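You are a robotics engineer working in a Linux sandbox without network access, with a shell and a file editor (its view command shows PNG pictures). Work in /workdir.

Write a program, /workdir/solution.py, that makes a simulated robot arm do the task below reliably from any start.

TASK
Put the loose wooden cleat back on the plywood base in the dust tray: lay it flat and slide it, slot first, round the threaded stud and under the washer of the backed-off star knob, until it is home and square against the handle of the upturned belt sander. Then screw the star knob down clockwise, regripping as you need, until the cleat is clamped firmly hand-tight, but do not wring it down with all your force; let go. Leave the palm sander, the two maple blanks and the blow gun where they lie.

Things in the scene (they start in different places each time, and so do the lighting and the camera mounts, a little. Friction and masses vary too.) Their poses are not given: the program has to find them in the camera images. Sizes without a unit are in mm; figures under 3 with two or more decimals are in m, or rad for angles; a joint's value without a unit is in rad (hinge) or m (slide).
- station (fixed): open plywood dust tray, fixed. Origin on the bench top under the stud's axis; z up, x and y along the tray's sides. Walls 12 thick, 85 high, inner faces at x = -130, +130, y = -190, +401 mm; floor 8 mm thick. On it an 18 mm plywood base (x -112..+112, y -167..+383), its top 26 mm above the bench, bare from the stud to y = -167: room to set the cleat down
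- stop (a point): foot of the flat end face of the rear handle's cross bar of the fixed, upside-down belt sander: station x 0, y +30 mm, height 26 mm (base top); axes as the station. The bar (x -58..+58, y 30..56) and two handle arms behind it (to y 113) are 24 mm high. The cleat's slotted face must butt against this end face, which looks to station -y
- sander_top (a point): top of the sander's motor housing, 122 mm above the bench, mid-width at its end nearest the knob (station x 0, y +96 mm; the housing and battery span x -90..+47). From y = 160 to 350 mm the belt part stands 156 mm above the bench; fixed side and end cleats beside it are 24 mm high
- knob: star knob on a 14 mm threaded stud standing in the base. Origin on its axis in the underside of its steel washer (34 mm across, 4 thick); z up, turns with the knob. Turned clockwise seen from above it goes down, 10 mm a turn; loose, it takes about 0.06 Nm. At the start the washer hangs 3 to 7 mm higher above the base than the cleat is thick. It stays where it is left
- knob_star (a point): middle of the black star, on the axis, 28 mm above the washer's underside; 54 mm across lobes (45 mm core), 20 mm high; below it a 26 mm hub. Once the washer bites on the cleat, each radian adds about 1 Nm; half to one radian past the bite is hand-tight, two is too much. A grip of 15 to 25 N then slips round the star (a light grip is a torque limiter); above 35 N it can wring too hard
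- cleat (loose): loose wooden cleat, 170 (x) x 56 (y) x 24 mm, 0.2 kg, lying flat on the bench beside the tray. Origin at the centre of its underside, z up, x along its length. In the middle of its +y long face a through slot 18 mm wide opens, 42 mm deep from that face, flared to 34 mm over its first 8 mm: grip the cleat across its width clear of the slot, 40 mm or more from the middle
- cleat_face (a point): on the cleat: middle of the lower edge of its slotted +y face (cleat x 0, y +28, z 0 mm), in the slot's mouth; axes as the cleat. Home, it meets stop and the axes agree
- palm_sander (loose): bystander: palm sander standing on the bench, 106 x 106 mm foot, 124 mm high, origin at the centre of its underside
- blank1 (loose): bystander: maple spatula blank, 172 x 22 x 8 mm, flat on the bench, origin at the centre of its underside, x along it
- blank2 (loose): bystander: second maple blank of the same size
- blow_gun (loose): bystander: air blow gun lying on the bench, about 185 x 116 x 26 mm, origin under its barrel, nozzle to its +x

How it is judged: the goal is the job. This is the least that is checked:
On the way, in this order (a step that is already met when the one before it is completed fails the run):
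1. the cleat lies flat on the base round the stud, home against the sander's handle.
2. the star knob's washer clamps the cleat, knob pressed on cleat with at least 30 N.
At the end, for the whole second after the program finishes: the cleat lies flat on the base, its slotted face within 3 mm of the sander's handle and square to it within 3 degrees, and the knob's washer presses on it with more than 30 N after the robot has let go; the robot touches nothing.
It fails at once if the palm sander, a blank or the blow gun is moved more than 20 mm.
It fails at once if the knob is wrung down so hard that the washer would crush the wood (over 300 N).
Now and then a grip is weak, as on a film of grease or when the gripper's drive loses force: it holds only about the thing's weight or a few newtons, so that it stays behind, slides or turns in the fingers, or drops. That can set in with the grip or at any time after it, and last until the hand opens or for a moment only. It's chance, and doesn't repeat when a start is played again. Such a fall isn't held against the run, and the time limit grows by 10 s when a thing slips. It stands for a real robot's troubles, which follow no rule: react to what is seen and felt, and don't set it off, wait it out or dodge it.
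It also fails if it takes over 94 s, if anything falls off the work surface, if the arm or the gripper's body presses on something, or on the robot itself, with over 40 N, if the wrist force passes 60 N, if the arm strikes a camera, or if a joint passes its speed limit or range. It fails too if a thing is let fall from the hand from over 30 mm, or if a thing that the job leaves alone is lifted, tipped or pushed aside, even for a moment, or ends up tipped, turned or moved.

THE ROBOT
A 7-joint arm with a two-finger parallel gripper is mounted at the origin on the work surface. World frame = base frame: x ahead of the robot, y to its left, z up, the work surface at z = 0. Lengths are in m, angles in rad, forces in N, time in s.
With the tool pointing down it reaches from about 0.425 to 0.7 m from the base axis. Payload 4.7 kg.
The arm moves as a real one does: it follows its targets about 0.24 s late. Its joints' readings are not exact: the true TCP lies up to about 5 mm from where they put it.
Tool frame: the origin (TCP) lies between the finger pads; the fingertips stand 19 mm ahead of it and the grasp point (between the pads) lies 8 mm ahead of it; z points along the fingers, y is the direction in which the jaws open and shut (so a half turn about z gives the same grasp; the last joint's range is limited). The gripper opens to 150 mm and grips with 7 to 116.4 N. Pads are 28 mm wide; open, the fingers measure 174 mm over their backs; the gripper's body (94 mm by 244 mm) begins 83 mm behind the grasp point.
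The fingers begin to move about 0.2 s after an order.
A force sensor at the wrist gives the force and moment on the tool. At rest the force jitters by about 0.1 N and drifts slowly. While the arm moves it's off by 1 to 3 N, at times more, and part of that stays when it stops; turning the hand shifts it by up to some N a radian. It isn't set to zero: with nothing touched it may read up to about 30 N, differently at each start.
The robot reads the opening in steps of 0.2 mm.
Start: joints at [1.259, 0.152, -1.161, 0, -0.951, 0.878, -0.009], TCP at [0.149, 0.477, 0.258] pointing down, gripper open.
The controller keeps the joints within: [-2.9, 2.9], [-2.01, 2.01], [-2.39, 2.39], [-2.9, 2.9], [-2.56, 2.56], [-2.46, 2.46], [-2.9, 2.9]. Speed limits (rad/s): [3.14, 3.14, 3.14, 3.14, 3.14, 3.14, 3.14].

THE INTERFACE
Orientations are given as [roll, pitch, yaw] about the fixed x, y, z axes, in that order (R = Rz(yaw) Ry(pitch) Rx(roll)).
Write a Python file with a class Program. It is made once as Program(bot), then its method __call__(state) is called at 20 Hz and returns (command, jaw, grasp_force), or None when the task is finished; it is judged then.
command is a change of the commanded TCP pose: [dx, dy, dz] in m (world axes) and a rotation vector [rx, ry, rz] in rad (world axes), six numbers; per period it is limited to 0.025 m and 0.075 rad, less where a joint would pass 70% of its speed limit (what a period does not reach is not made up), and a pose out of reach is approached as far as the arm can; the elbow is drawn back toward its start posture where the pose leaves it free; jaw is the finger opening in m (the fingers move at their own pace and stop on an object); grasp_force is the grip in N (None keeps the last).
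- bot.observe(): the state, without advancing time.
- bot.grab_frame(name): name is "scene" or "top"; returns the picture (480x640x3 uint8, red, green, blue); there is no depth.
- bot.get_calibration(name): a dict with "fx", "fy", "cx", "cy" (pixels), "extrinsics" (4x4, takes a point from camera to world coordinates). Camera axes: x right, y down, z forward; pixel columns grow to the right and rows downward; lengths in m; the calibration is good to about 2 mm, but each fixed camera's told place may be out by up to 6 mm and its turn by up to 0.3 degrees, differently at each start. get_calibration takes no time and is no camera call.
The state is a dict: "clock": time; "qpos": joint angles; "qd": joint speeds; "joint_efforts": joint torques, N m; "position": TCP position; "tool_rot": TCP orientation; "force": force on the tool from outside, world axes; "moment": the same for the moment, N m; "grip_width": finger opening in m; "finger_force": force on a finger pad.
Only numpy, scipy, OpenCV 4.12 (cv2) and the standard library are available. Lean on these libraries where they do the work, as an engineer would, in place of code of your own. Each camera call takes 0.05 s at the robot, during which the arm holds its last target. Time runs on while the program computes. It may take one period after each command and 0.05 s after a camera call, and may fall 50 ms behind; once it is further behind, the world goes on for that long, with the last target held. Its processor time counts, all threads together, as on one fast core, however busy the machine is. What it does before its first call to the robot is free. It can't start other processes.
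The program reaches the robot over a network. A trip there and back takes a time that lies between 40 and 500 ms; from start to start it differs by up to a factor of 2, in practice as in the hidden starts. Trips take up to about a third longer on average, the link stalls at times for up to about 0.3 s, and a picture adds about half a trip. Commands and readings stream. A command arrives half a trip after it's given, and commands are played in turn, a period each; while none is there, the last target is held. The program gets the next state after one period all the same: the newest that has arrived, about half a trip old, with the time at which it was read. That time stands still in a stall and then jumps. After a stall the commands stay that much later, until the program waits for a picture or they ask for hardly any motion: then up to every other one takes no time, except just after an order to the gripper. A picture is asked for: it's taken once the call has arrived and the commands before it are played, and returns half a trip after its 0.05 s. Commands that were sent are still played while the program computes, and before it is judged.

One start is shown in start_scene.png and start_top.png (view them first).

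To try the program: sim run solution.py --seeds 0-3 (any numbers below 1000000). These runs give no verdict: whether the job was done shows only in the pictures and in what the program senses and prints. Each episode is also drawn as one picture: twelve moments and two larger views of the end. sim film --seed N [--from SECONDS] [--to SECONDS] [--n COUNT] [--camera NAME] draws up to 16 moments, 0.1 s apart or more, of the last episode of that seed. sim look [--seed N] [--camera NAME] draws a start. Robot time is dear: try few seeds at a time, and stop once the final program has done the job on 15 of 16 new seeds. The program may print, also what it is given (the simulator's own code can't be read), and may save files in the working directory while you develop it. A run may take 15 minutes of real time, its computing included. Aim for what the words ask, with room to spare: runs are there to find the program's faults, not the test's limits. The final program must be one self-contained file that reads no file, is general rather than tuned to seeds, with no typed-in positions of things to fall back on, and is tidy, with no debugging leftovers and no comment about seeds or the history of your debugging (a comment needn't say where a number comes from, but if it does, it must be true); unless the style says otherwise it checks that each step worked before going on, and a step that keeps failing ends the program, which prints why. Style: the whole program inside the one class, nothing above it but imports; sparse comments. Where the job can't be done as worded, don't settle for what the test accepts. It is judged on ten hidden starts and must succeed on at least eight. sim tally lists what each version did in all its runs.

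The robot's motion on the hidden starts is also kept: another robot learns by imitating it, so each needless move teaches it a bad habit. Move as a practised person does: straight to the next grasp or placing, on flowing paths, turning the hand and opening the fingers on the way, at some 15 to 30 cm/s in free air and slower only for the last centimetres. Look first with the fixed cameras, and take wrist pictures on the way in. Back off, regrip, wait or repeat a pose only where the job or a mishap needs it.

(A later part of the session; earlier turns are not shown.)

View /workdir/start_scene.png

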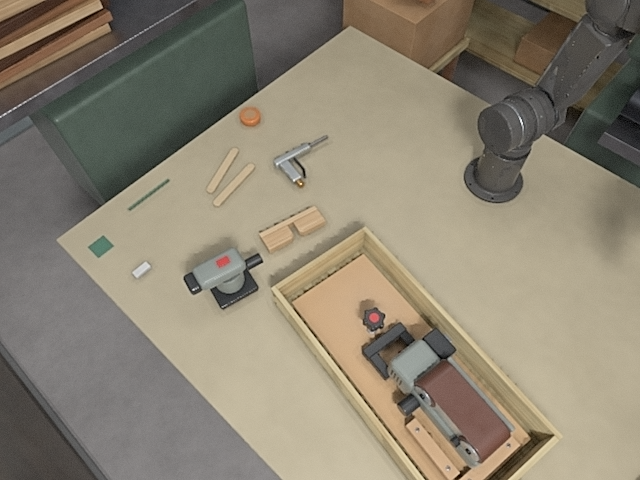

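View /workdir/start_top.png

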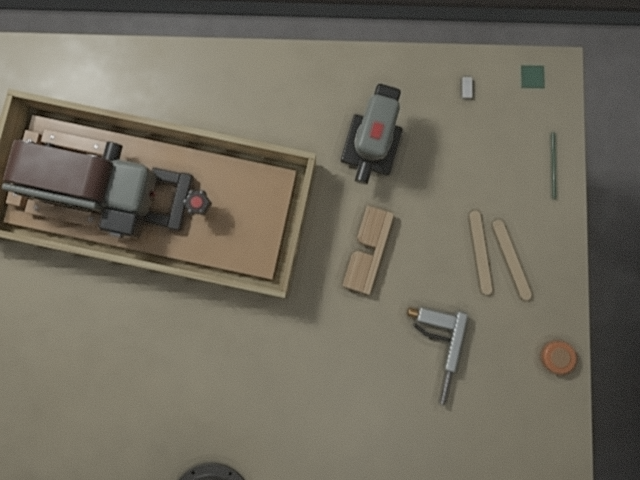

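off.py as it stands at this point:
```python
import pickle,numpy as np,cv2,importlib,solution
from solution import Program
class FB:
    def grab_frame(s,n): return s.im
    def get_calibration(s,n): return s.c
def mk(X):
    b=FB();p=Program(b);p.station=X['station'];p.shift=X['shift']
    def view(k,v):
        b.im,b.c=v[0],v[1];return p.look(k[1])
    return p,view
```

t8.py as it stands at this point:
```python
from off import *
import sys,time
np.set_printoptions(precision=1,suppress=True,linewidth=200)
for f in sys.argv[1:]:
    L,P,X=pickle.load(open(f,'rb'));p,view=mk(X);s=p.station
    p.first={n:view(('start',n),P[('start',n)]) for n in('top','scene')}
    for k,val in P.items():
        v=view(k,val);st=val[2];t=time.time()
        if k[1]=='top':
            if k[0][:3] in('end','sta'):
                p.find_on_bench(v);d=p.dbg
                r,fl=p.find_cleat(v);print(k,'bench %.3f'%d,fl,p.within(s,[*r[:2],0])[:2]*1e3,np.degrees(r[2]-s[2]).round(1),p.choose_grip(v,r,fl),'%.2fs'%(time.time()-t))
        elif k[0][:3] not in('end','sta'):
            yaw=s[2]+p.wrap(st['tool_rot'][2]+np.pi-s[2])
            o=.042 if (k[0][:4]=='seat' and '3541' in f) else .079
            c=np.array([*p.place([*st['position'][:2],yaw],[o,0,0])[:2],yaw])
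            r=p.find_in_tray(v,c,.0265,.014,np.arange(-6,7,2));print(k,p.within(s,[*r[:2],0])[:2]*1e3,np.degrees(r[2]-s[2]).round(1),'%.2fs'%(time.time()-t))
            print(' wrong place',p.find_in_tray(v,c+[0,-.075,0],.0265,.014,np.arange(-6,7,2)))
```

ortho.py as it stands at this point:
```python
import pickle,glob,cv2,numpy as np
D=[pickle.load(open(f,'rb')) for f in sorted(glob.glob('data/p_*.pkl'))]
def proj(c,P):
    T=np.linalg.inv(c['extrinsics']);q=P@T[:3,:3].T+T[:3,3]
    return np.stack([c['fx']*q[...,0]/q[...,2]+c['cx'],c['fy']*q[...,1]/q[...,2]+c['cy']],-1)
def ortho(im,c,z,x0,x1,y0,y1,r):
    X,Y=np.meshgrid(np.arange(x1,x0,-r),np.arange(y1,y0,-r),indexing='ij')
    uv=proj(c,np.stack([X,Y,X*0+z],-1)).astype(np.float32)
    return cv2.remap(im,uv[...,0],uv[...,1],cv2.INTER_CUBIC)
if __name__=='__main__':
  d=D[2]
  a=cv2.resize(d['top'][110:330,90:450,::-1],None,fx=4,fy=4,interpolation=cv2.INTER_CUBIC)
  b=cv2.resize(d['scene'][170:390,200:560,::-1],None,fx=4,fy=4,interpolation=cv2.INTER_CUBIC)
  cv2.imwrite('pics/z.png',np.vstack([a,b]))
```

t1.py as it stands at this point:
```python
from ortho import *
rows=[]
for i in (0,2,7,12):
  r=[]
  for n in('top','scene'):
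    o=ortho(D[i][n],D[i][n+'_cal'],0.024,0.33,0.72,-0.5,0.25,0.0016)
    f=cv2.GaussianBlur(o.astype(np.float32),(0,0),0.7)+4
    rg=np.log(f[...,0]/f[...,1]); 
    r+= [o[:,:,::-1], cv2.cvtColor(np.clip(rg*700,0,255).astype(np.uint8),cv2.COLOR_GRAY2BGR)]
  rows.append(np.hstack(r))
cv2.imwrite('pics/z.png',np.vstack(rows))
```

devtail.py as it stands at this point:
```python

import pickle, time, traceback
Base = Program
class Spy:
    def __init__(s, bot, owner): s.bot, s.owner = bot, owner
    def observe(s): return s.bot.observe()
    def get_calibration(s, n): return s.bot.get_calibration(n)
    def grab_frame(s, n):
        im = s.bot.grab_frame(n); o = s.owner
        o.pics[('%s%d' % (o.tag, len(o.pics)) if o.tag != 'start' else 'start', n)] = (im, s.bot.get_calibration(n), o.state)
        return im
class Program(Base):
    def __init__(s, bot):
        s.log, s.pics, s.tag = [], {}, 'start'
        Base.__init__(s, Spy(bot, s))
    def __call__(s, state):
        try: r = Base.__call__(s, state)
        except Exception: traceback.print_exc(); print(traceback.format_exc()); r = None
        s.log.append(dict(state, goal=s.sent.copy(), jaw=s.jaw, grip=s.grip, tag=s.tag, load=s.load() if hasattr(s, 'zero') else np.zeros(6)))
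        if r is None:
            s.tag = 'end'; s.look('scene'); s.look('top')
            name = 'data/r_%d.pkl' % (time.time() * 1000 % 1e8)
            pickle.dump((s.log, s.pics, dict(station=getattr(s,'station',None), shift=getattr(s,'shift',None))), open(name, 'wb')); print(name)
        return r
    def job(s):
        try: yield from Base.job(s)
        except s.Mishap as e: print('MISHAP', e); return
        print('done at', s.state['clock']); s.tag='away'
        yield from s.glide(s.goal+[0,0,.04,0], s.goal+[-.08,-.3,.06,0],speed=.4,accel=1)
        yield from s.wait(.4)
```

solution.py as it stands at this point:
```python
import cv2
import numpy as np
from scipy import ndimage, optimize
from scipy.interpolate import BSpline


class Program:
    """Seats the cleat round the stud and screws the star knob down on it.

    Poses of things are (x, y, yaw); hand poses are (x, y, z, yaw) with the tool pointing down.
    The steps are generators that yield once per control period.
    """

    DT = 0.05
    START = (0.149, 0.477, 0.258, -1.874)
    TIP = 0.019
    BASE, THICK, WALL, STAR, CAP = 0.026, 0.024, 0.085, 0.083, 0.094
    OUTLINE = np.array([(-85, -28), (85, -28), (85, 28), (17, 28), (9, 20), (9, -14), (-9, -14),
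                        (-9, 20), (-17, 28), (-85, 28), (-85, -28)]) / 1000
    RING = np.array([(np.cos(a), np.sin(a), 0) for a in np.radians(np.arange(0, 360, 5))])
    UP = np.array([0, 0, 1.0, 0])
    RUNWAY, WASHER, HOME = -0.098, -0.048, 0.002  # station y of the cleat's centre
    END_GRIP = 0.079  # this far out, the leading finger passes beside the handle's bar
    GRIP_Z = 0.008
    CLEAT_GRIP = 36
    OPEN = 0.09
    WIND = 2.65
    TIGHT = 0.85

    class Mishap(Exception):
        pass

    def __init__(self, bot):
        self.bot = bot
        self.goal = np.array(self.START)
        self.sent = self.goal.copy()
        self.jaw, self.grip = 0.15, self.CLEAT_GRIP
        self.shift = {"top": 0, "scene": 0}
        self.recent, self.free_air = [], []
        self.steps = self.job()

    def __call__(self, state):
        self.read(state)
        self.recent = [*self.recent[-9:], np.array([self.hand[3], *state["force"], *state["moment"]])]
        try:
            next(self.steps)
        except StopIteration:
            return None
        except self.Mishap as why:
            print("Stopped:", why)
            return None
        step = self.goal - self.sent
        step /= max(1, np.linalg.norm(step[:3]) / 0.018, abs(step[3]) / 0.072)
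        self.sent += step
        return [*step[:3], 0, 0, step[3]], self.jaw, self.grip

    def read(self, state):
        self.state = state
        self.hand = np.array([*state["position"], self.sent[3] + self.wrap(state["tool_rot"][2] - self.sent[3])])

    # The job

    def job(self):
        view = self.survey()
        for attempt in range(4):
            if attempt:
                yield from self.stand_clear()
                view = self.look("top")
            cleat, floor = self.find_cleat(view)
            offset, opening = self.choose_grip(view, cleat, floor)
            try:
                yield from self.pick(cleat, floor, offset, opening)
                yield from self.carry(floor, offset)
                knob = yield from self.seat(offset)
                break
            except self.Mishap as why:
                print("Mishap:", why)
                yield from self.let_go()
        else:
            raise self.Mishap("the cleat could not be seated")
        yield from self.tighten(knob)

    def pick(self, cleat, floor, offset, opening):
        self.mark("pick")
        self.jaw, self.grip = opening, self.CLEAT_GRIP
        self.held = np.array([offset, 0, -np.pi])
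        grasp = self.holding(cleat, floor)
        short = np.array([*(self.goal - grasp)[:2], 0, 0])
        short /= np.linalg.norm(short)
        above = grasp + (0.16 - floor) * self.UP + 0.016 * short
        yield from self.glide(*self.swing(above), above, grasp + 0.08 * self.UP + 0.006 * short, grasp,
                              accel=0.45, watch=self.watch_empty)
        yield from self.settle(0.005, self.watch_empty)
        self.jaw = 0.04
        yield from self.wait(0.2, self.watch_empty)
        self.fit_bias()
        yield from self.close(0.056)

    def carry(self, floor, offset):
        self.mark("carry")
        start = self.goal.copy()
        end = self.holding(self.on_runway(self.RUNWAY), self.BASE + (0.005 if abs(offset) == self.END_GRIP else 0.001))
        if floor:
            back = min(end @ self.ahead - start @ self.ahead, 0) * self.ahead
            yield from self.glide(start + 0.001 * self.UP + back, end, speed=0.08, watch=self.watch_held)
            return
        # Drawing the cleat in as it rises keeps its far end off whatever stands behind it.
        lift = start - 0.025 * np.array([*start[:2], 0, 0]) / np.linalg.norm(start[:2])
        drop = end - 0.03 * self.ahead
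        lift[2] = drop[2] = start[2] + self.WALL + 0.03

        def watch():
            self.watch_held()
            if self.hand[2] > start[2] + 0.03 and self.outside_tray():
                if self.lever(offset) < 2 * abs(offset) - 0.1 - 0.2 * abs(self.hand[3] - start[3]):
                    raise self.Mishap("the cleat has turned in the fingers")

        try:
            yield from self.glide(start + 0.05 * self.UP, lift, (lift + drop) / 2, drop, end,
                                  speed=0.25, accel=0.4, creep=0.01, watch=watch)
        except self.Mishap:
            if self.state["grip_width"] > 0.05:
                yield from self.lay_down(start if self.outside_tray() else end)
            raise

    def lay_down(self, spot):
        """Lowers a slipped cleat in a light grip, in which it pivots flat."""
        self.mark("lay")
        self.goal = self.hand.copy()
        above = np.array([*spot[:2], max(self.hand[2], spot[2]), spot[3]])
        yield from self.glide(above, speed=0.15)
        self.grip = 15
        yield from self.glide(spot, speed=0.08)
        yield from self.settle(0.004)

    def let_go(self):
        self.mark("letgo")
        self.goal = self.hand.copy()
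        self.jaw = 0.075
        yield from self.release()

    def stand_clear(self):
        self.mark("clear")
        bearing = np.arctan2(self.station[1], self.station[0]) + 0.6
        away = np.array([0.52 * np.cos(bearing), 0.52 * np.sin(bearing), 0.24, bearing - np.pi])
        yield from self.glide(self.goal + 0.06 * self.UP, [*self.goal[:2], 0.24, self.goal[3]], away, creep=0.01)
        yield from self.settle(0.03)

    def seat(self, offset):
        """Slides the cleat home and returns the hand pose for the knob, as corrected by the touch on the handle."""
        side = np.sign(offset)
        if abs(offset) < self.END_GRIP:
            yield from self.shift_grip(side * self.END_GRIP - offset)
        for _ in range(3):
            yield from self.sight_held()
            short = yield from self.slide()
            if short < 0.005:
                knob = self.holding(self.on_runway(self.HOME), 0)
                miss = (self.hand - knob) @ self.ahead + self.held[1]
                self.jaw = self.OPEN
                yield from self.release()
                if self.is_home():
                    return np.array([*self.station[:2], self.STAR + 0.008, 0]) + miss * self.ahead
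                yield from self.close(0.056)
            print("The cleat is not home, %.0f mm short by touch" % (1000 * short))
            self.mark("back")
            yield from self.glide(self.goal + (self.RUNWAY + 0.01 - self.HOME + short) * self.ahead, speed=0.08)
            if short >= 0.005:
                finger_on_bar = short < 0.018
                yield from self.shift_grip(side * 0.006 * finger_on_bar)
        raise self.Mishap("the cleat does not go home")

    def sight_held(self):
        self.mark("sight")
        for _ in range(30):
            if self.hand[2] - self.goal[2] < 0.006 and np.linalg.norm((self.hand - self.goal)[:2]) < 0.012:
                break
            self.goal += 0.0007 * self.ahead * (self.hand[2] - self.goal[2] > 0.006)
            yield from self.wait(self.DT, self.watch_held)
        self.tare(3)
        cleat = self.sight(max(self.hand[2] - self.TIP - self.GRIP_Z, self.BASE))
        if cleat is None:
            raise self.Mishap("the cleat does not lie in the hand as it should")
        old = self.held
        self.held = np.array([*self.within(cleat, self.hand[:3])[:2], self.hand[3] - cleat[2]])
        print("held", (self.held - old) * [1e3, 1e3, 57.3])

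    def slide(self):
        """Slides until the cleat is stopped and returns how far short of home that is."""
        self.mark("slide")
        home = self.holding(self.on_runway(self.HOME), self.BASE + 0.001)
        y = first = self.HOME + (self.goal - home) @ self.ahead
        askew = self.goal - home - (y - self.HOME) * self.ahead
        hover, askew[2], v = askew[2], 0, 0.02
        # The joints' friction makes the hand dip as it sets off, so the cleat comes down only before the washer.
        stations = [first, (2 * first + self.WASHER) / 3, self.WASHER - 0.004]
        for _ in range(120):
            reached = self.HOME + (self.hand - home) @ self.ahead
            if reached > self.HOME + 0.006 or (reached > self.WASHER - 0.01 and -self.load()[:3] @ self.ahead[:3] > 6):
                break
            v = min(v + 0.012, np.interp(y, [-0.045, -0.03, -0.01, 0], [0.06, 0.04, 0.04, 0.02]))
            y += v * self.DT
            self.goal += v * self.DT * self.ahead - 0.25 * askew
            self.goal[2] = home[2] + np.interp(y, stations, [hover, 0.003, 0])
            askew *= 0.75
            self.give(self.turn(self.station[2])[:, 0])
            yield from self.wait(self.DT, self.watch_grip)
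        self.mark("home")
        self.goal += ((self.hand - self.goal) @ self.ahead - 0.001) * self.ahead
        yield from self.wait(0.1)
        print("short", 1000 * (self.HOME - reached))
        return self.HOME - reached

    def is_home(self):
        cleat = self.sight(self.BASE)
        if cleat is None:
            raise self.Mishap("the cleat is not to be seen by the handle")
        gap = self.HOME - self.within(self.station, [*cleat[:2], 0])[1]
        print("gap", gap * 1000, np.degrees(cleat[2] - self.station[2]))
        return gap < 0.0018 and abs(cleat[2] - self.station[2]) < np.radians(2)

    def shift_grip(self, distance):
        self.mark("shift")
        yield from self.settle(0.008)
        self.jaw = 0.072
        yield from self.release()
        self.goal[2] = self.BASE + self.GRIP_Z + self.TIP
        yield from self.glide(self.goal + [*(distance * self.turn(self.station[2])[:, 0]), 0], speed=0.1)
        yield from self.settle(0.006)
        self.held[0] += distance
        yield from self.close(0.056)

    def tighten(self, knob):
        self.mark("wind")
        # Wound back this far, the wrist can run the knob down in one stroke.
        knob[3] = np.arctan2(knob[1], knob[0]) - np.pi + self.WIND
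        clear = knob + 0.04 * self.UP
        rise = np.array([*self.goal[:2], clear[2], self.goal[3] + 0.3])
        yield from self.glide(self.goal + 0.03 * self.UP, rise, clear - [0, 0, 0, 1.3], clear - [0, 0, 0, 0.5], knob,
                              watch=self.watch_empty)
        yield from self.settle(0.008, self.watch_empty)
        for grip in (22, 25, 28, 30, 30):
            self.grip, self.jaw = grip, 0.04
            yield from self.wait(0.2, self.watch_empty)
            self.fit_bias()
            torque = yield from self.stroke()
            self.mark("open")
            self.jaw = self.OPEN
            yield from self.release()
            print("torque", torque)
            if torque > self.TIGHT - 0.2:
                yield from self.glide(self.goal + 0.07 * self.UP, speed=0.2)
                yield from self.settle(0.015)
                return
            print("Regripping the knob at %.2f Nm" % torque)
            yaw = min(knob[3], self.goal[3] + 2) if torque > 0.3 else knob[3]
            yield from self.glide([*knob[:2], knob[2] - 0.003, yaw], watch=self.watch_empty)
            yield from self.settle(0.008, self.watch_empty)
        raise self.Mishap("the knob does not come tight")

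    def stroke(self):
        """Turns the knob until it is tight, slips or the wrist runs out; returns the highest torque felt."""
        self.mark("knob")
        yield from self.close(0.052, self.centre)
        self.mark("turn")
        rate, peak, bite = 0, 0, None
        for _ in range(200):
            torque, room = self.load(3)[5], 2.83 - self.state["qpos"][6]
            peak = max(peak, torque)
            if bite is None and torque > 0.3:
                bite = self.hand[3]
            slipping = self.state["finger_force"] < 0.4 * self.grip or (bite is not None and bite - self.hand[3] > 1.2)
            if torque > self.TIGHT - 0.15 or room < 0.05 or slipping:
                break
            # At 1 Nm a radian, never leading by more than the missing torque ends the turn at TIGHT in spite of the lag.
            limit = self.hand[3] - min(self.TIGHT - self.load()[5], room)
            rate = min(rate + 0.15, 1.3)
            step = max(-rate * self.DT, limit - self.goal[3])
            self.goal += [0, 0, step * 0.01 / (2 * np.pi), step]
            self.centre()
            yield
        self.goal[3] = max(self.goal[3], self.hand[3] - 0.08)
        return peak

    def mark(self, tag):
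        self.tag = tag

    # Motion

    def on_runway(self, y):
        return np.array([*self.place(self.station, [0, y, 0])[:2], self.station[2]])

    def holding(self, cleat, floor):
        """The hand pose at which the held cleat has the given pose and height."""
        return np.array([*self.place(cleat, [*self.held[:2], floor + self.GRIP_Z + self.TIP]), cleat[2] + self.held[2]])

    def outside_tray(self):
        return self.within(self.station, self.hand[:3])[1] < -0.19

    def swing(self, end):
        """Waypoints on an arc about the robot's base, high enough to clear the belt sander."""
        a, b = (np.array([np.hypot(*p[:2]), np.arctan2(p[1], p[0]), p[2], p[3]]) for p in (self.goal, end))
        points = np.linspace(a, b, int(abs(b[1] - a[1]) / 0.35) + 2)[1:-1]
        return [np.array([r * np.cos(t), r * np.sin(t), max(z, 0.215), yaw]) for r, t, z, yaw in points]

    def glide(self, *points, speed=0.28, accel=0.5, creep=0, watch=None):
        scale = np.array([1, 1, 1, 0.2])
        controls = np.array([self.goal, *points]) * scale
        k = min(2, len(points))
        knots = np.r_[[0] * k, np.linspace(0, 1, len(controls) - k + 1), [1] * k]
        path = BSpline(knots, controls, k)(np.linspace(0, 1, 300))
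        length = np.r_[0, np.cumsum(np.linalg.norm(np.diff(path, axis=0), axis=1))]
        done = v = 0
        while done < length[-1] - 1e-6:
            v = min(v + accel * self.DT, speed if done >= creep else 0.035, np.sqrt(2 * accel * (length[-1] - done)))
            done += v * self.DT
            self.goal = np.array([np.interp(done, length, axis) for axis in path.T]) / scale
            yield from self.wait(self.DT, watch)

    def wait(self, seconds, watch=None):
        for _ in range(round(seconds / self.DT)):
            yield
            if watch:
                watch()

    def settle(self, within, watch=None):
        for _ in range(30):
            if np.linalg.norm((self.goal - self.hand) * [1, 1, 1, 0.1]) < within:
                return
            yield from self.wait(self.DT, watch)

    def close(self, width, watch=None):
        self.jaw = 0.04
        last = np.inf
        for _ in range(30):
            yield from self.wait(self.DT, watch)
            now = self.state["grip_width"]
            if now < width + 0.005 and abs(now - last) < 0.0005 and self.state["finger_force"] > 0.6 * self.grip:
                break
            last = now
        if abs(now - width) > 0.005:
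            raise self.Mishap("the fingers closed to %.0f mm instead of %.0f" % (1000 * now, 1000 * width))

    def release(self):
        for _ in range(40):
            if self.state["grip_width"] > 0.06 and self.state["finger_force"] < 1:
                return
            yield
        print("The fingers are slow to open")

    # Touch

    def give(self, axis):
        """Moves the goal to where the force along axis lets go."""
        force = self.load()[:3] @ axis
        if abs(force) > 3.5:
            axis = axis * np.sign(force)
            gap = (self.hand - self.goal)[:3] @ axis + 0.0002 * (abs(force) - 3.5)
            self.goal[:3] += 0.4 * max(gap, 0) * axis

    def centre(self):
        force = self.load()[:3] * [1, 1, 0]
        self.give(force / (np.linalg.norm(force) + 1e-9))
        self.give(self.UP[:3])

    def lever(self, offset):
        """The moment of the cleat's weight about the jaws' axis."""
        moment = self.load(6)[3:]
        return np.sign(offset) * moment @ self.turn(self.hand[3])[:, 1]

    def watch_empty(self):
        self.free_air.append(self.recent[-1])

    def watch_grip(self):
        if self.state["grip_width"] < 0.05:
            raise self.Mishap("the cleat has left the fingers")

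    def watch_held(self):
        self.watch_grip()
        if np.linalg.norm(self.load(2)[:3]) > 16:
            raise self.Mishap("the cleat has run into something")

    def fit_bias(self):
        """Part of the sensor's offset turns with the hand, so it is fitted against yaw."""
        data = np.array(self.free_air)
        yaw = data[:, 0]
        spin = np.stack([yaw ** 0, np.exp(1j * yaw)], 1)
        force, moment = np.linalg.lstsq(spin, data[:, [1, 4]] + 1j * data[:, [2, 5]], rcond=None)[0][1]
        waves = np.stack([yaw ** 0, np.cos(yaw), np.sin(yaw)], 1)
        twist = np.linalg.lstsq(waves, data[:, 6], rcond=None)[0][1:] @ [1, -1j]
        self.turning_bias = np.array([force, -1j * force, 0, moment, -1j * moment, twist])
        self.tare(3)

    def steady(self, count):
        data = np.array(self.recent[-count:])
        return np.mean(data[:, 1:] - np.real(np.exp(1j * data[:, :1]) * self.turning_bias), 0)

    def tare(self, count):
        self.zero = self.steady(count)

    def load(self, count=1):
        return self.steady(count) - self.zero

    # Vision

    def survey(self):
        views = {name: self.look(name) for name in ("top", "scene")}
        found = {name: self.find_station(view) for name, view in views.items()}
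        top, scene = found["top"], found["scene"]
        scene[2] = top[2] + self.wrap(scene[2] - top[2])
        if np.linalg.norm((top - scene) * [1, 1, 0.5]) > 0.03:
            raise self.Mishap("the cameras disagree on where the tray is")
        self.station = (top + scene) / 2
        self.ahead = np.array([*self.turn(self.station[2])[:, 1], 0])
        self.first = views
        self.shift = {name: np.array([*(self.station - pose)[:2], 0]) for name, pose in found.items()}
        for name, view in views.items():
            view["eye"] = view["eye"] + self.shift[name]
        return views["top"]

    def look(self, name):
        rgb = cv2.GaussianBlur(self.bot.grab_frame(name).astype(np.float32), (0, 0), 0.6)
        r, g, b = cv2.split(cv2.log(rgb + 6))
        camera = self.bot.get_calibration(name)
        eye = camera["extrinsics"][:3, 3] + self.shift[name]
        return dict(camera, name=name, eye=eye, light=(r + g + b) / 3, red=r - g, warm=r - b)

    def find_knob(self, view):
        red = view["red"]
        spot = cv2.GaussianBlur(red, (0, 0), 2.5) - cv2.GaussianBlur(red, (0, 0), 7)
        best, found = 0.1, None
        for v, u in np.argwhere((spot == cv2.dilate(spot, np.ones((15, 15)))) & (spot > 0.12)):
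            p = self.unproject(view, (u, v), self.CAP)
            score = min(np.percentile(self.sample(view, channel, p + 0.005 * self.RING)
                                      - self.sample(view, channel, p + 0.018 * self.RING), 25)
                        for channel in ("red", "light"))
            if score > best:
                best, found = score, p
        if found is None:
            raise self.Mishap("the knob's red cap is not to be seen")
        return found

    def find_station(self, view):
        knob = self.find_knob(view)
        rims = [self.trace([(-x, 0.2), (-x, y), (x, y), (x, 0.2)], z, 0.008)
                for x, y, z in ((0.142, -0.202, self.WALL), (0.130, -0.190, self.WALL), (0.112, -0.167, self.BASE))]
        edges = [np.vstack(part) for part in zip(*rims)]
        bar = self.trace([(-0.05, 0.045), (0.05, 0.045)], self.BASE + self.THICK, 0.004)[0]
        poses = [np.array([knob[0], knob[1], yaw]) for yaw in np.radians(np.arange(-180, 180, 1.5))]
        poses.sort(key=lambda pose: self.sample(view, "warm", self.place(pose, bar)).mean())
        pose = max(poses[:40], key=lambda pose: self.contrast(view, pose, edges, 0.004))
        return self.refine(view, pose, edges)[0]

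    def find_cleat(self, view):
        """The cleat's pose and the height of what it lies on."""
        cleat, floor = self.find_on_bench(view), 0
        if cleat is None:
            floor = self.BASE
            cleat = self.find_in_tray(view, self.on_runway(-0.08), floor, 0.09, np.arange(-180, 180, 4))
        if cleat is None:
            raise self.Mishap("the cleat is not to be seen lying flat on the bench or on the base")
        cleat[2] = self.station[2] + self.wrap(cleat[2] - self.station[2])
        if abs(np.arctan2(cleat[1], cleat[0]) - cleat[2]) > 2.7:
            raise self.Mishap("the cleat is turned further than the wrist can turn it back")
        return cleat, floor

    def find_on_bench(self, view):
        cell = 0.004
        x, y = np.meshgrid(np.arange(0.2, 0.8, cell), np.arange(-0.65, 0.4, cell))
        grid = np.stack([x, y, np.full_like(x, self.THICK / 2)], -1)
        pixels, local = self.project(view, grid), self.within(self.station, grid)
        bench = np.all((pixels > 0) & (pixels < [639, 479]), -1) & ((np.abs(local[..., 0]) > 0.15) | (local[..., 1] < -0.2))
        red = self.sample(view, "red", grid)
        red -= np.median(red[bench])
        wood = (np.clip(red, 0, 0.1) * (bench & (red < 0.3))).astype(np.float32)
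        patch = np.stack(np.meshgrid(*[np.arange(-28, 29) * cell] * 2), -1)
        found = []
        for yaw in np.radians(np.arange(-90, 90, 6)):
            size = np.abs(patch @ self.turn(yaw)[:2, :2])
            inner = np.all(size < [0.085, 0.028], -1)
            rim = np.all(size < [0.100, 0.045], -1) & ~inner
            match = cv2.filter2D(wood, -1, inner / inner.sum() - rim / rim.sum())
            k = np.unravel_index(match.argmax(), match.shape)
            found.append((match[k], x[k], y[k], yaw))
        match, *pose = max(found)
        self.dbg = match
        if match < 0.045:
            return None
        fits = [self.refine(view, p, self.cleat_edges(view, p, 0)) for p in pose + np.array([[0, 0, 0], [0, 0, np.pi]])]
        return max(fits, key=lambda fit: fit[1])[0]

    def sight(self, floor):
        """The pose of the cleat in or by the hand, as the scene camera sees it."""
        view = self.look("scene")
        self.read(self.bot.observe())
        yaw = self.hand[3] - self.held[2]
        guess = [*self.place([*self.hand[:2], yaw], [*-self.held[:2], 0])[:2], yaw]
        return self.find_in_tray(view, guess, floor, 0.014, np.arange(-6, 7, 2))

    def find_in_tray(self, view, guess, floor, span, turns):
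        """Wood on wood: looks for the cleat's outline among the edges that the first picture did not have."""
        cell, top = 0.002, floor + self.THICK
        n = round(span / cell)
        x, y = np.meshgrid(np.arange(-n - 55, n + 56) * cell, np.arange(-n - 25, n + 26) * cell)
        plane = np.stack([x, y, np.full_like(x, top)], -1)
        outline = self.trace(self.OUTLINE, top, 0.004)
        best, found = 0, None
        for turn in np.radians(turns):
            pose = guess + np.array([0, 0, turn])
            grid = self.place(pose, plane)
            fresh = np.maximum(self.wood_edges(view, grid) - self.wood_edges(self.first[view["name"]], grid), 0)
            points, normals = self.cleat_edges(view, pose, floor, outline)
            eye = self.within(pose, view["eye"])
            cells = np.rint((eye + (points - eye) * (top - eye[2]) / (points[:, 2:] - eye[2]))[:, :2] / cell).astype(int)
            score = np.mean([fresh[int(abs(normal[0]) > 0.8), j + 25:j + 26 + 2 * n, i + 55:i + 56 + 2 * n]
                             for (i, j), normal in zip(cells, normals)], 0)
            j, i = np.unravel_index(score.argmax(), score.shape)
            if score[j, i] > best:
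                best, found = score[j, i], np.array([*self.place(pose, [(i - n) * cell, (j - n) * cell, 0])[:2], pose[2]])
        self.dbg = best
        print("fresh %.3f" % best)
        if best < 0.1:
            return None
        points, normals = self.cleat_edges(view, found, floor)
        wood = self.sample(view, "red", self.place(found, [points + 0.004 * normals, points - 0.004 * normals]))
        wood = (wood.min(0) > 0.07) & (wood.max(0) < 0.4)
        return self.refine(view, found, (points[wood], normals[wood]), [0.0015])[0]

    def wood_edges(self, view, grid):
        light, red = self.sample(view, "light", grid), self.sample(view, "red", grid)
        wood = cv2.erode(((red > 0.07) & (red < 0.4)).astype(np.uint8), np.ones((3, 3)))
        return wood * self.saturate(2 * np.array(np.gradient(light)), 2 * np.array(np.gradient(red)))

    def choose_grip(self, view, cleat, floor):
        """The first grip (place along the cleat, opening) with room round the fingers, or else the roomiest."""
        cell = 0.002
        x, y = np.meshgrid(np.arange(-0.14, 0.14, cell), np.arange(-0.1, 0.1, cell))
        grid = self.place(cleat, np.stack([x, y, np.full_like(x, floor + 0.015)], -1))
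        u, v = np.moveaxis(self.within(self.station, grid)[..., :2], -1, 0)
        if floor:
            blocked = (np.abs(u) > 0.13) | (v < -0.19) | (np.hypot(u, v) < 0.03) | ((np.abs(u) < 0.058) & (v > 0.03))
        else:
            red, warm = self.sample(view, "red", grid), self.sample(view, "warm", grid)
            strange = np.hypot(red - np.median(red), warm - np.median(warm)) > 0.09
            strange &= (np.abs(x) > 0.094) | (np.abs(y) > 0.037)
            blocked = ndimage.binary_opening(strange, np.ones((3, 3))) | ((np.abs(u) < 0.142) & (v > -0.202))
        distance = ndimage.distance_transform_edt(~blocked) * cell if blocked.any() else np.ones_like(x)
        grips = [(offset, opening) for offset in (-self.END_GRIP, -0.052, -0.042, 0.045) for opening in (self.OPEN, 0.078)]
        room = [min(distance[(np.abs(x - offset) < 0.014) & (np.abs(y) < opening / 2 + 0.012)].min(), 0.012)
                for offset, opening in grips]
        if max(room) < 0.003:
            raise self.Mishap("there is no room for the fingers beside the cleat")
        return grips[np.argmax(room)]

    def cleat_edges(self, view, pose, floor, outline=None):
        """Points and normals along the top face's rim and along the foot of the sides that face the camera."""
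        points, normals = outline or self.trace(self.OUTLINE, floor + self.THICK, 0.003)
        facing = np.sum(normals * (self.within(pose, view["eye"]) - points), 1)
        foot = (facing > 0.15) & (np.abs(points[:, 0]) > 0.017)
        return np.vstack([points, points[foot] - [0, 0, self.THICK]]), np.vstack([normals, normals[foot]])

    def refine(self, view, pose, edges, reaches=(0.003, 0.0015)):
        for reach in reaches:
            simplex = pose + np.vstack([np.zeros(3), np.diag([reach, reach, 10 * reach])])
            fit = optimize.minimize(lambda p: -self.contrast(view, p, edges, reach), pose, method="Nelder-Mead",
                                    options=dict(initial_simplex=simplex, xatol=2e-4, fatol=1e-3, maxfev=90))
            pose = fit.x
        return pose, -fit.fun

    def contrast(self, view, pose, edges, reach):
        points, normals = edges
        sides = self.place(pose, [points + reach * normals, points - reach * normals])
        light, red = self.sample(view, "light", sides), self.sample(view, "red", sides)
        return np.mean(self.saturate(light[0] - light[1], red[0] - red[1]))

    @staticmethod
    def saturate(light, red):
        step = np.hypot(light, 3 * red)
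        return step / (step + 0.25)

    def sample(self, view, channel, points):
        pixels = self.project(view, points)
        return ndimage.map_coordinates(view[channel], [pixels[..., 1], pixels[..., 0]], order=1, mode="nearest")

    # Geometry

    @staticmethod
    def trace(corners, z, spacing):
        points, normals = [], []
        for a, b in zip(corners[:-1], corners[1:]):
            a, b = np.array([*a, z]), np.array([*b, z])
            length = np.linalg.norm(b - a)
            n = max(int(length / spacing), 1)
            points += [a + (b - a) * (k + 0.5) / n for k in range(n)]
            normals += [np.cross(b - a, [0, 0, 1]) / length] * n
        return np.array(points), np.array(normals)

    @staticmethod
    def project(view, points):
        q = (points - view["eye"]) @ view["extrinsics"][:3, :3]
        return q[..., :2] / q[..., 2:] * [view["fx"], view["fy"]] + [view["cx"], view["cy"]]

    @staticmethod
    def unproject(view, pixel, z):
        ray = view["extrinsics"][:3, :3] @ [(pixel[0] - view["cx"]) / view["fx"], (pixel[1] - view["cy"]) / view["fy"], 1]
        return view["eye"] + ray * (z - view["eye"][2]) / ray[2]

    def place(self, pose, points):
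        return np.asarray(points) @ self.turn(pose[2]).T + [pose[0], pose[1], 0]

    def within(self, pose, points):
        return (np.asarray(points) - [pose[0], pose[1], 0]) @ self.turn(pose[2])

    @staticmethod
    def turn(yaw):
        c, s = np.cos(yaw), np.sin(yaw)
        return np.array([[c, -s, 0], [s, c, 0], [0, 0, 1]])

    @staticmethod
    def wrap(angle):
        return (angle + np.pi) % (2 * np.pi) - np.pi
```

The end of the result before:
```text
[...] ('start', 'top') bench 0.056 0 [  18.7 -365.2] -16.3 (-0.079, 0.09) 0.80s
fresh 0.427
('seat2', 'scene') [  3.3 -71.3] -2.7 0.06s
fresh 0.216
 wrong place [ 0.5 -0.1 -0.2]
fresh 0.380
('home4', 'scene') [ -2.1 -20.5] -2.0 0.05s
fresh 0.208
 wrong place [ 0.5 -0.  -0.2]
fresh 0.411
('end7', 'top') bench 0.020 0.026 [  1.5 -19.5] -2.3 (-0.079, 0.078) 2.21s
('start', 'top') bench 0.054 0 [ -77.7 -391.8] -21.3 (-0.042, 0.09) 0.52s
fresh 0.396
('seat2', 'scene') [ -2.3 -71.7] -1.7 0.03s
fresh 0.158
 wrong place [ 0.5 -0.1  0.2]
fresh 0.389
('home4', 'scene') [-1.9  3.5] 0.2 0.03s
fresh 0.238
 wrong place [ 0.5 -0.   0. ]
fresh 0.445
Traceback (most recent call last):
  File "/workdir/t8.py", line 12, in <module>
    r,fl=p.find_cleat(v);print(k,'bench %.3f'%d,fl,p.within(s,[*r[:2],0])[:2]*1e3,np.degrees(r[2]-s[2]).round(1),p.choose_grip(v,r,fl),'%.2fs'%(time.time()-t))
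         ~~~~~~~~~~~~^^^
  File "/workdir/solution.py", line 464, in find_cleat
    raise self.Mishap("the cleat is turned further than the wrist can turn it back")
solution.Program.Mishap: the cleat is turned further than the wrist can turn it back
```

```bash
cd /workdir; sed -i 's/if match < 0.045/if match < 0.035/; s/if best < 0.1:/if best < 0.27:/' solution.py; cat > t9.py <<'E'
from off import *
import sys,time
T=[]
for f in sys.argv[1:]:
    L,P,X=pickle.load(open(f,'rb'));p,view=mk(X);s=p.station
    p.first={n:view(('start',n),P[('start',n)]) for n in('top','scene')}
    for k,val in P.items():
        v=view(k,val);st=val[2]
        if k[1]=='scene' and k[0][:3] not in('end','sta'):
            yaw=s[2]+p.wrap(st['tool_rot'][2]+np.pi-s[2])
            o=.042 if (k[0][:4]=='seat' and '3541' in f) else .079
            c=np.array([*p.place([*st['position'][:2],yaw],[o,0,0])[:2],yaw])
            r=p.find_in_tray(v,c,.0265,.014,np.arange(-6,7,2))
            x,y=np.meshgrid(np.arange(-.1,.11,.00025),np.arange(.05,-.04,-.00025))
            uv=p.project(v,p.place(r,np.stack([x,y,x*0+.0505],-1))).astype(np.float32)
            t=cv2.remap(val[0][:,:,::-1],uv[...,0],uv[...,1],cv2.INTER_CUBIC)
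            pts=p.cleat_edges(v,r,.0265)[0];e=p.within(r,v['eye']);q=e+(pts-e)*(.0505-e[2])/(pts[:,2:]-e[2])
            for a in q: cv2.circle(t,(int((a[0]+.1)/.00025),int((.05-a[1])/.00025)),1,(255,0,0),-1)
            T.append(t)
cv2.imwrite('pics/z.png',np.vstack([np.hstack(T[i:i+2]) for i in range(0,len(T),2)]))
E
python3 t9.py data/r_18071367.pkl data/r_18073604.pkl data/r_18075444.pkl data/r_18073541.pkl >/dev/null
```

View /workdir/pics/z.png

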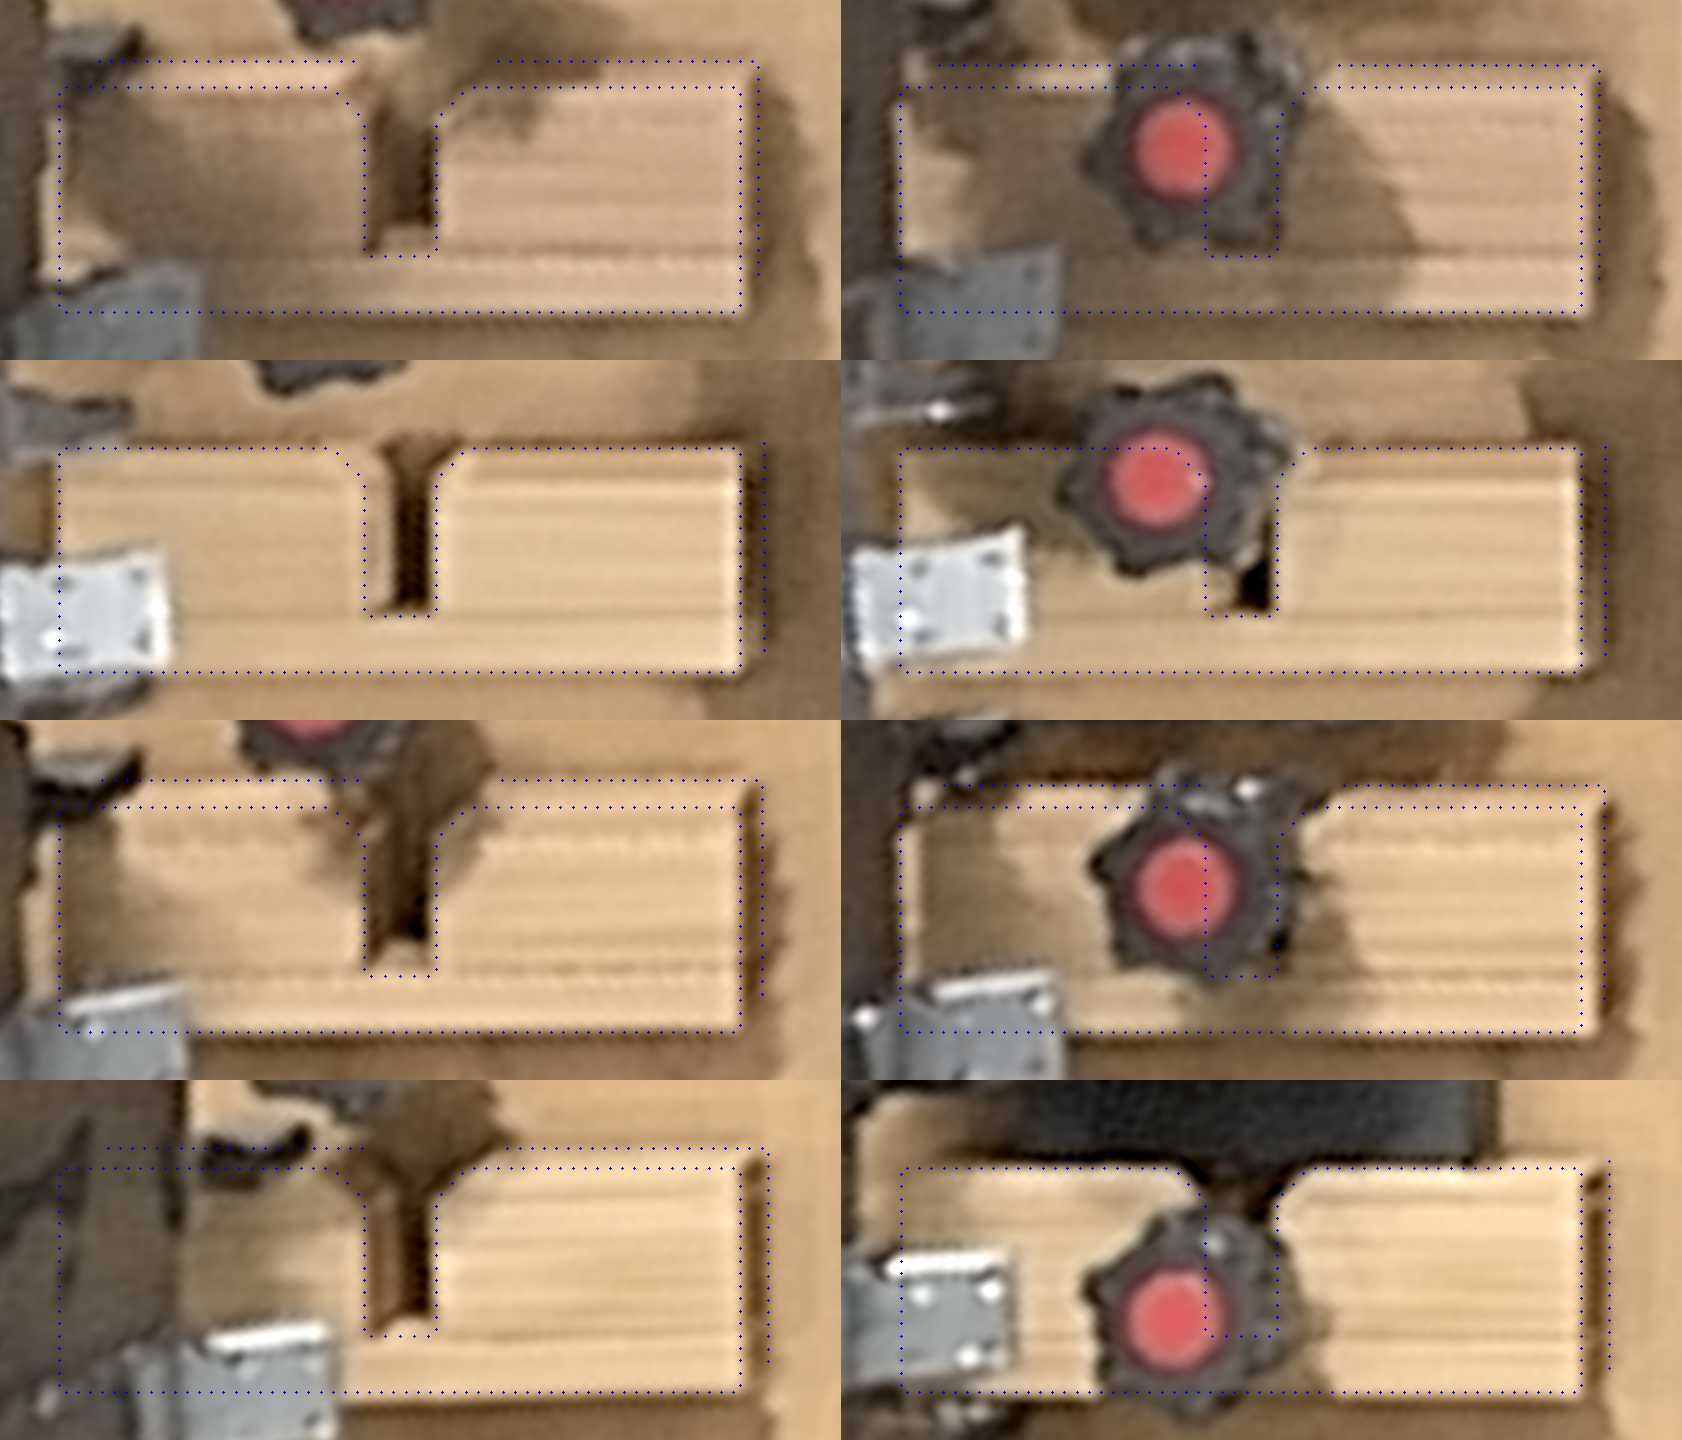

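```bash
cd /workdir; python3 - <<'E'
s=open('solution.py').read()
def rep(a,b):
    global s
    assert a in s,a
    s=s.replace(a,b)
rep('''        edges = [np.vstack(part) for part in zip(*rims)]
''','''        points, normals = (np.vstack(part) for part in zip(*rims))
        edges = np.vstack([points, points]), np.vstack([normals, -normals]), np.ones(2 * len(points))
''')
rep('''            points, normals = self.cleat_edges(view, pose, floor, outline)''','''            points, normals, weights = self.cleat_edges(view, pose, floor, outline)''')
rep('''            score = np.mean([fresh[int(abs(normal[0]) > 0.8), j + 25:j + 26 + 2 * n, i + 55:i + 56 + 2 * n]
                             for (i, j), normal in zip(cells, normals)], 0)
''','''            sides = np.argmax(np.hstack([normals[:, 1::-1], -normals[:, 1::-1]]), 1)
            score = np.average([fresh[side, j + 25:j + 26 + 2 * n, i + 55:i + 56 + 2 * n]
                                for (i, j), side in zip(cells, sides)], 0, weights)
''')
rep('''        points, normals = self.cleat_edges(view, found, floor)''','''        points, normals, weights = self.cleat_edges(view, found, floor)''')
rep("(points[wood], normals[wood]), [0.0015])","(points, normals, weights * wood), [0.0015])")
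rep('''        return wood * self.saturate(2 * np.array(np.gradient(light)), 2 * np.array(np.gradient(red)))''','''        light, red = 2 * np.array(np.gradient(light)), 2 * np.array(np.gradient(red))
        return wood * np.vstack([self.edge_score(-light, red), self.edge_score(light, red)])''')
rep('''        """Points and normals along the top face's rim and along the foot of the sides that face the camera."""''','''        """Points, outward normals and weights along the top face's rim and the foot of the sides in view."""''')
rep('''        facing = np.sum(normals * (self.within(pose, view["eye"]) - points), 1)
        foot = (facing > 0.15) & (np.abs(points[:, 0]) > 0.017)
        return np.vstack([points, points[foot] - [0, 0, self.THICK]]), np.vstack([normals, normals[foot]])
''','''        crease = np.sum(normals * (self.within(pose, view["eye"]) - points), 1) > 0.1
        slot = np.abs(points[:, 0]) < 0.017
        weights = np.where(crease, 0.4, 1 + slot)
        foot = crease & ~slot
        return (np.vstack([points, points[foot] - [0, 0, self.THICK]]), np.vstack([normals, normals[foot]]),
                np.r_[weights, np.full(foot.sum(), 0.6)])
''')
rep('''        points, normals = edges
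''','''        points, normals, weights = edges
''')
rep('''        return np.mean(self.saturate(light[0] - light[1], red[0] - red[1]))''','''        return self.edge_score(light[1] - light[0], red[1] - red[0]) @ weights / len(weights)''')
rep('''    def saturate(light, red):
        step = np.hypot(light, 3 * red)
''','''    def edge_score(light, red):
        """Saturates for strong edges and favours those that are brighter on the inside."""
        step = np.hypot(light, 3 * red) * np.where(light > 0, 1, 0.3)
''')
rep('''        cleat[2] = self.station[2] + self.wrap(cleat[2] - self.station[2])
''','''        stud = self.within(cleat, [*self.station[:2], 0])
        if abs(stud[0]) < 0.02 and -0.028 < stud[1] < 0.01 and np.cos(cleat[2] - self.station[2]) < 0:
            cleat[2] += np.pi  # the knob hides the slot
        cleat[2] = self.station[2] + self.wrap(cleat[2] - self.station[2])
''')
open('solution.py','w').write(s)
E
F="data/r_18071367.pkl data/r_18073604.pkl data/r_18075444.pkl data/r_18073541.pkl"; python3 t8.py $F | paste -s | sed 's/s\t/s\n/g'
cat > t10.py <<'E'
from off import *
from ortho import D
np.set_printoptions(precision=1,suppress=True,linewidth=200)
for d in D:
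    class B:
        def grab_frame(s,n): return d[n]
        def get_calibration(s,n): return d[n+'_cal']
    p=Program(B());v=p.survey();c,f=p.find_cleat(v);S=[1e3,1e3,57.3]
    sh=p.shift['top']
    print((p.station-sh)*S,sh[:2]*1e3,(c-sh)*S,'%.3f'%p.dbg,p.choose_grip(v,c,f))
E
python3 t10.py
```

```text
('start', 'top') bench 0.063 0 [  10.9 -343. ] 24.2 (-0.079, 0.09) 0.75s
fresh 0.451	('seat2', 'scene') [ -0.6 -73.3] -1.4 0.05s
fresh 0.164	 wrong place None	fresh 0.338	('home4', 'scene') [  0.8 -23.3] -1.9 0.06s
fresh 0.120	 wrong place None	fresh 0.358	('end7', 'top') bench 0.021 0.026 [  2.3 -23.2] -2.2 (0.045, 0.078) 2.57s
('start', 'top') bench 0.053 0 [-160.2 -423.5] -15.3 (-0.079, 0.09) 0.84s
fresh 0.452	('seat2', 'scene') [  1.9 -71.7] -2.9 0.05s
fresh 0.101	 wrong place None	fresh 0.406	('home4', 'scene') [  2.  -25.6] -3.7 0.05s
fresh 0.096	 wrong place None	fresh 0.436	('end7', 'top') bench 0.018 0.026 [  3.2 -24.8] -2.9 (0.045, 0.078) 2.19s
('start', 'top') bench 0.056 0 [  18.7 -365.3] -16.4 (-0.079, 0.09) 0.66s
fresh 0.457	('seat2', 'scene') [  3.  -71.1] -2.2 0.05s
fresh 0.144	 wrong place None	fresh 0.394	('home4', 'scene') [ -2.  -20.5] -2.3 0.06s
fresh 0.150	 wrong place None	fresh 0.364	('end7', 'top') bench 0.020 0.026 [  1.6 -19.2] -2.4 (-0.079, 0.078) 2.19s
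('start', 'top') bench 0.054 0 [ -77.7 -392. ] -21.4 (-0.042, 0.09) 0.65s
fresh 0.404	('seat2', 'scene') [ -2.1 -74. ] 1.0 0.06s
fresh 0.108	 wrong place None	fresh 0.344	('home4', 'scene') [-2.1  3.4] 0.2 0.06s
fresh 0.156	 wrong place None	fresh 0.431	('end7', 'top') bench 0.022 0.026 [-0.9  3.5] 0.0 (-0.079, 0.09) 2.07s
[566.5 105.8  10.3] [ 4.  -2.7] [ 484.8 -339.7   -5. ] 0.053 (-0.079, 0.09)
[557.9  52.2  -9.4] [-3.5  3.2] [ 517.  -311.3  -25.7] 0.056 (-0.079, 0.09)
[537.7  43.2   1.9] [1.  1.7] [ 473.2 -351.2  -19.5] 0.054 (-0.042, 0.09)
[586.9  50.3 -11.3] [-6.6 -1.1] [ 530.5 -288.2   12.9] 0.063 (-0.079, 0.09)
[577.8  91.4  -6.3] [-1.  2.] [ 486.5 -296.2   18.4] 0.065 (-0.079, 0.09)
[602.7  65.1  -9.8] [-0.8  0.4] [ 505.6 -353.4  -18.9] 0.064 (-0.052, 0.09)
[594.7  86.6  -4.9] [-0.1 -1.3] [ 468.  -352.1  -26.2] 0.048 (-0.042, 0.09)
[570.3  52.4  -2.7] [3.4 1.3] [ 537.4 -325.7   -9.6] 0.062 (-0.079, 0.09)
[607.3  52.5   6.3] [-5.   1.5] [ 526.  -287.4   23.8] 0.065 (-0.079, 0.09)
[533.2  64.8 -10.6] [ 1.8 -1.6] [ 469.9 -288.8  -21.2] 0.064 (-0.079, 0.09)
[607.5  43.9  -8.2] [1.  2.8] [ 502.9 -383.3   19.3] 0.063 (-0.052, 0.09)
[558.   96.5   6.5] [2.9 0.1] [ 530.7 -355.4   -7.5] 0.063 (-0.079, 0.09)
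[601.3  61.5   6.6] [ 1.2 -1.1] [ 515.7 -302.4  -21.3] 0.062 (-0.079, 0.09)
[604.   93.1  -5.5] [-3.  -1.5] [ 475.4 -283.6  -28.7] 0.053 (-0.079, 0.09)
[584.8  90.5 -10.5] [ 0.3 -0. ] [ 507.8 -379.3   -8.8] 0.043 (-0.079, 0.09)
[593.6  60.2   8.5] [1.1 0.7] [ 511.4 -329.3   12.5] 0.062 (-0.079, 0.09)
[572.7  55.3  -3.6] [3.6 6.6] [ 508.8 -402.8   20. ] 0.062 (-0.079, 0.09)
[591.1  47.2  -3. ] [ 5.7 -2.5] [ 474.6 -346.9    6.5] 0.048 (-0.079, 0.09)
[563.3  82.6  -9.7] [1.4 1.3] [ 539.  -328.5    4.6] 0.051 (-0.079, 0.09)
[566.4 100.7  -9.9] [-3.7 -1.6] [ 492.8 -306.9    2.3] 0.064 (-0.079, 0.09)
```

```bash
cd /workdir; python3 - <<'E'
s=open('solution.py').read()
def rep(a,b):
    global s
    assert a in s,a
    s=s.replace(a,b)
rep('''        cleat, floor = self.find_on_bench(view), 0
        if cleat is None:
            floor = self.BASE
            cleat = self.find_in_tray(view, self.on_runway(-0.08), floor, 0.09, np.arange(-180, 180, 4))
''','''        cleat, floor = None, self.BASE
        if view is not self.first["top"]:
            cleat = self.find_in_tray(view, self.on_runway(-0.08), floor, 0.09, np.arange(-180, 180, 5))
        if cleat is None:
            cleat, floor = self.find_on_bench(view), 0
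''')
rep("match < 0.035","match < 0.028")
open('solution.py','w').write(s)
s=open('devtail.py').read()
s=s.replace("s.look('scene'); s.look('top')","""s.look('scene'); v = s.look('top')
            try:
                c = s.find_in_tray(v, s.on_runway(0.0), s.BASE, 0.03, np.arange(-6, 7, 2))
                print('FINAL', (s.within(s.station, [*c[:2], 0])[:2]*1e3).round(1), np.degrees(c[2]-s.station[2]).round(1))
            except Exception as e: print('FINAL none')""")
s=s.replace("import pickle,","np.set_printoptions(precision=1,suppress=True)\nimport pickle,")
open('devtail.py','w').write(s)
E
cat solution.py devtail.py > dev.py; sim run dev.py --seeds 0-3
```

```text
seed 0: ran (24.03 s, 0.57 s of it while the program computed)
  peaks (forces smoothed over 0.04 s; joint_speed as a share of its limit): {'wrist_N': 18.5, 'joint_speed': 0.45}
  printed:
    fresh 0.461
    held [0.6 0.8 0.9]
    short -0.24265366685002984
    fresh 0.300
    gap -1.3000362171498363 -1.677319747657118
    torque 0.7721781842480161
    done at 20.6333
    fresh 0.371
    FINAL [1.6 2.9] -0.5
    data/r_18620239.pkl
seed 1: ran (58.07 s, 2.73 s of it while the program computed)
  peaks (forces smoothed over 0.04 s; joint_speed as a share of its limit): {'wrist_N': 24.19, 'joint_speed': 0.45}
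  printed:
    Mishap: the cleat has turned in the fingers
    fresh 0.043
    fresh 0.461
    held [-8.2 -3.2 -1.6]
    short 2.0271319255217866
    fresh 0.288
    gap 1.9089499691035157 -1.1723357442885805
    The cleat is not home, 2 mm short by touch
    fresh 0.448
    held [ 1.1 -6.3  0.2]
    short -4.358022188147338
    fresh 0.302
    gap 1.9716239531701905 -1.2531394482669742
    The cleat is not home, -4 mm short by touch
    fresh 0.455
    held [0.1 3.3 0.5]
    short -0.6103238032648083
    fresh 0.267
    Mishap: the cleat is not to be seen by the handle
    fresh 0.377
    fresh 0.451
    held [ 0.4 -6.3  1.4]
    short -0.6337615004088321
    fresh 0.287
    gap 1.5828119482936973 -0.8539845766699385
    torque 0.716431045180855
    done at 54.8083
    fresh 0.368
    FINAL [0.9 1.1] -0.4
    data/r_18659333.pkl
seed 2: ran (24.45 s, 0.64 s of it while the program computed)
  peaks (forces smoothed over 0.04 s; joint_speed as a share of its limit): {'wrist_N': 18.17, 'joint_speed': 0.45}
  printed:
    fresh 0.473
    held [-4.1 -3.   2.1]
    short 0.8443454790963295
    fresh 0.305
    gap 0.4644694958794409 -0.8307199043509846
    torque 0.7153104689286347
    done at 21.1333
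    fresh 0.429
    FINAL [0.1 3.4] -0.5
    data/r_18620114.pkl
seed 3: ran (25.26 s, 0.41 s of it while the program computed)
  peaks (forces smoothed over 0.04 s; joint_speed as a share of its limit): {'wrist_N': 16.16, 'joint_speed': 0.45}
  printed:
    fresh 0.444
    held [ 1.7  1.4 -0.2]
    short -1.1871397507020867
    fresh 0.344
    gap -0.7611778706540688 -0.2825915028360751
    torque 0.7501497551766771
    done at 22.0417
    fresh 0.406
    FINAL [0.7 3. ] -0.6
    data/r_18621002.pkl
seed 0 drawn, picture: /workdir/pics/film_30_0.png
seed 1 drawn, picture: /workdir/pics/film_30_1.png
seed 2 drawn, picture: /workdir/pics/film_30_2.png
seed 3 drawn, picture: /workdir/pics/film_30_3.png
4 run
```

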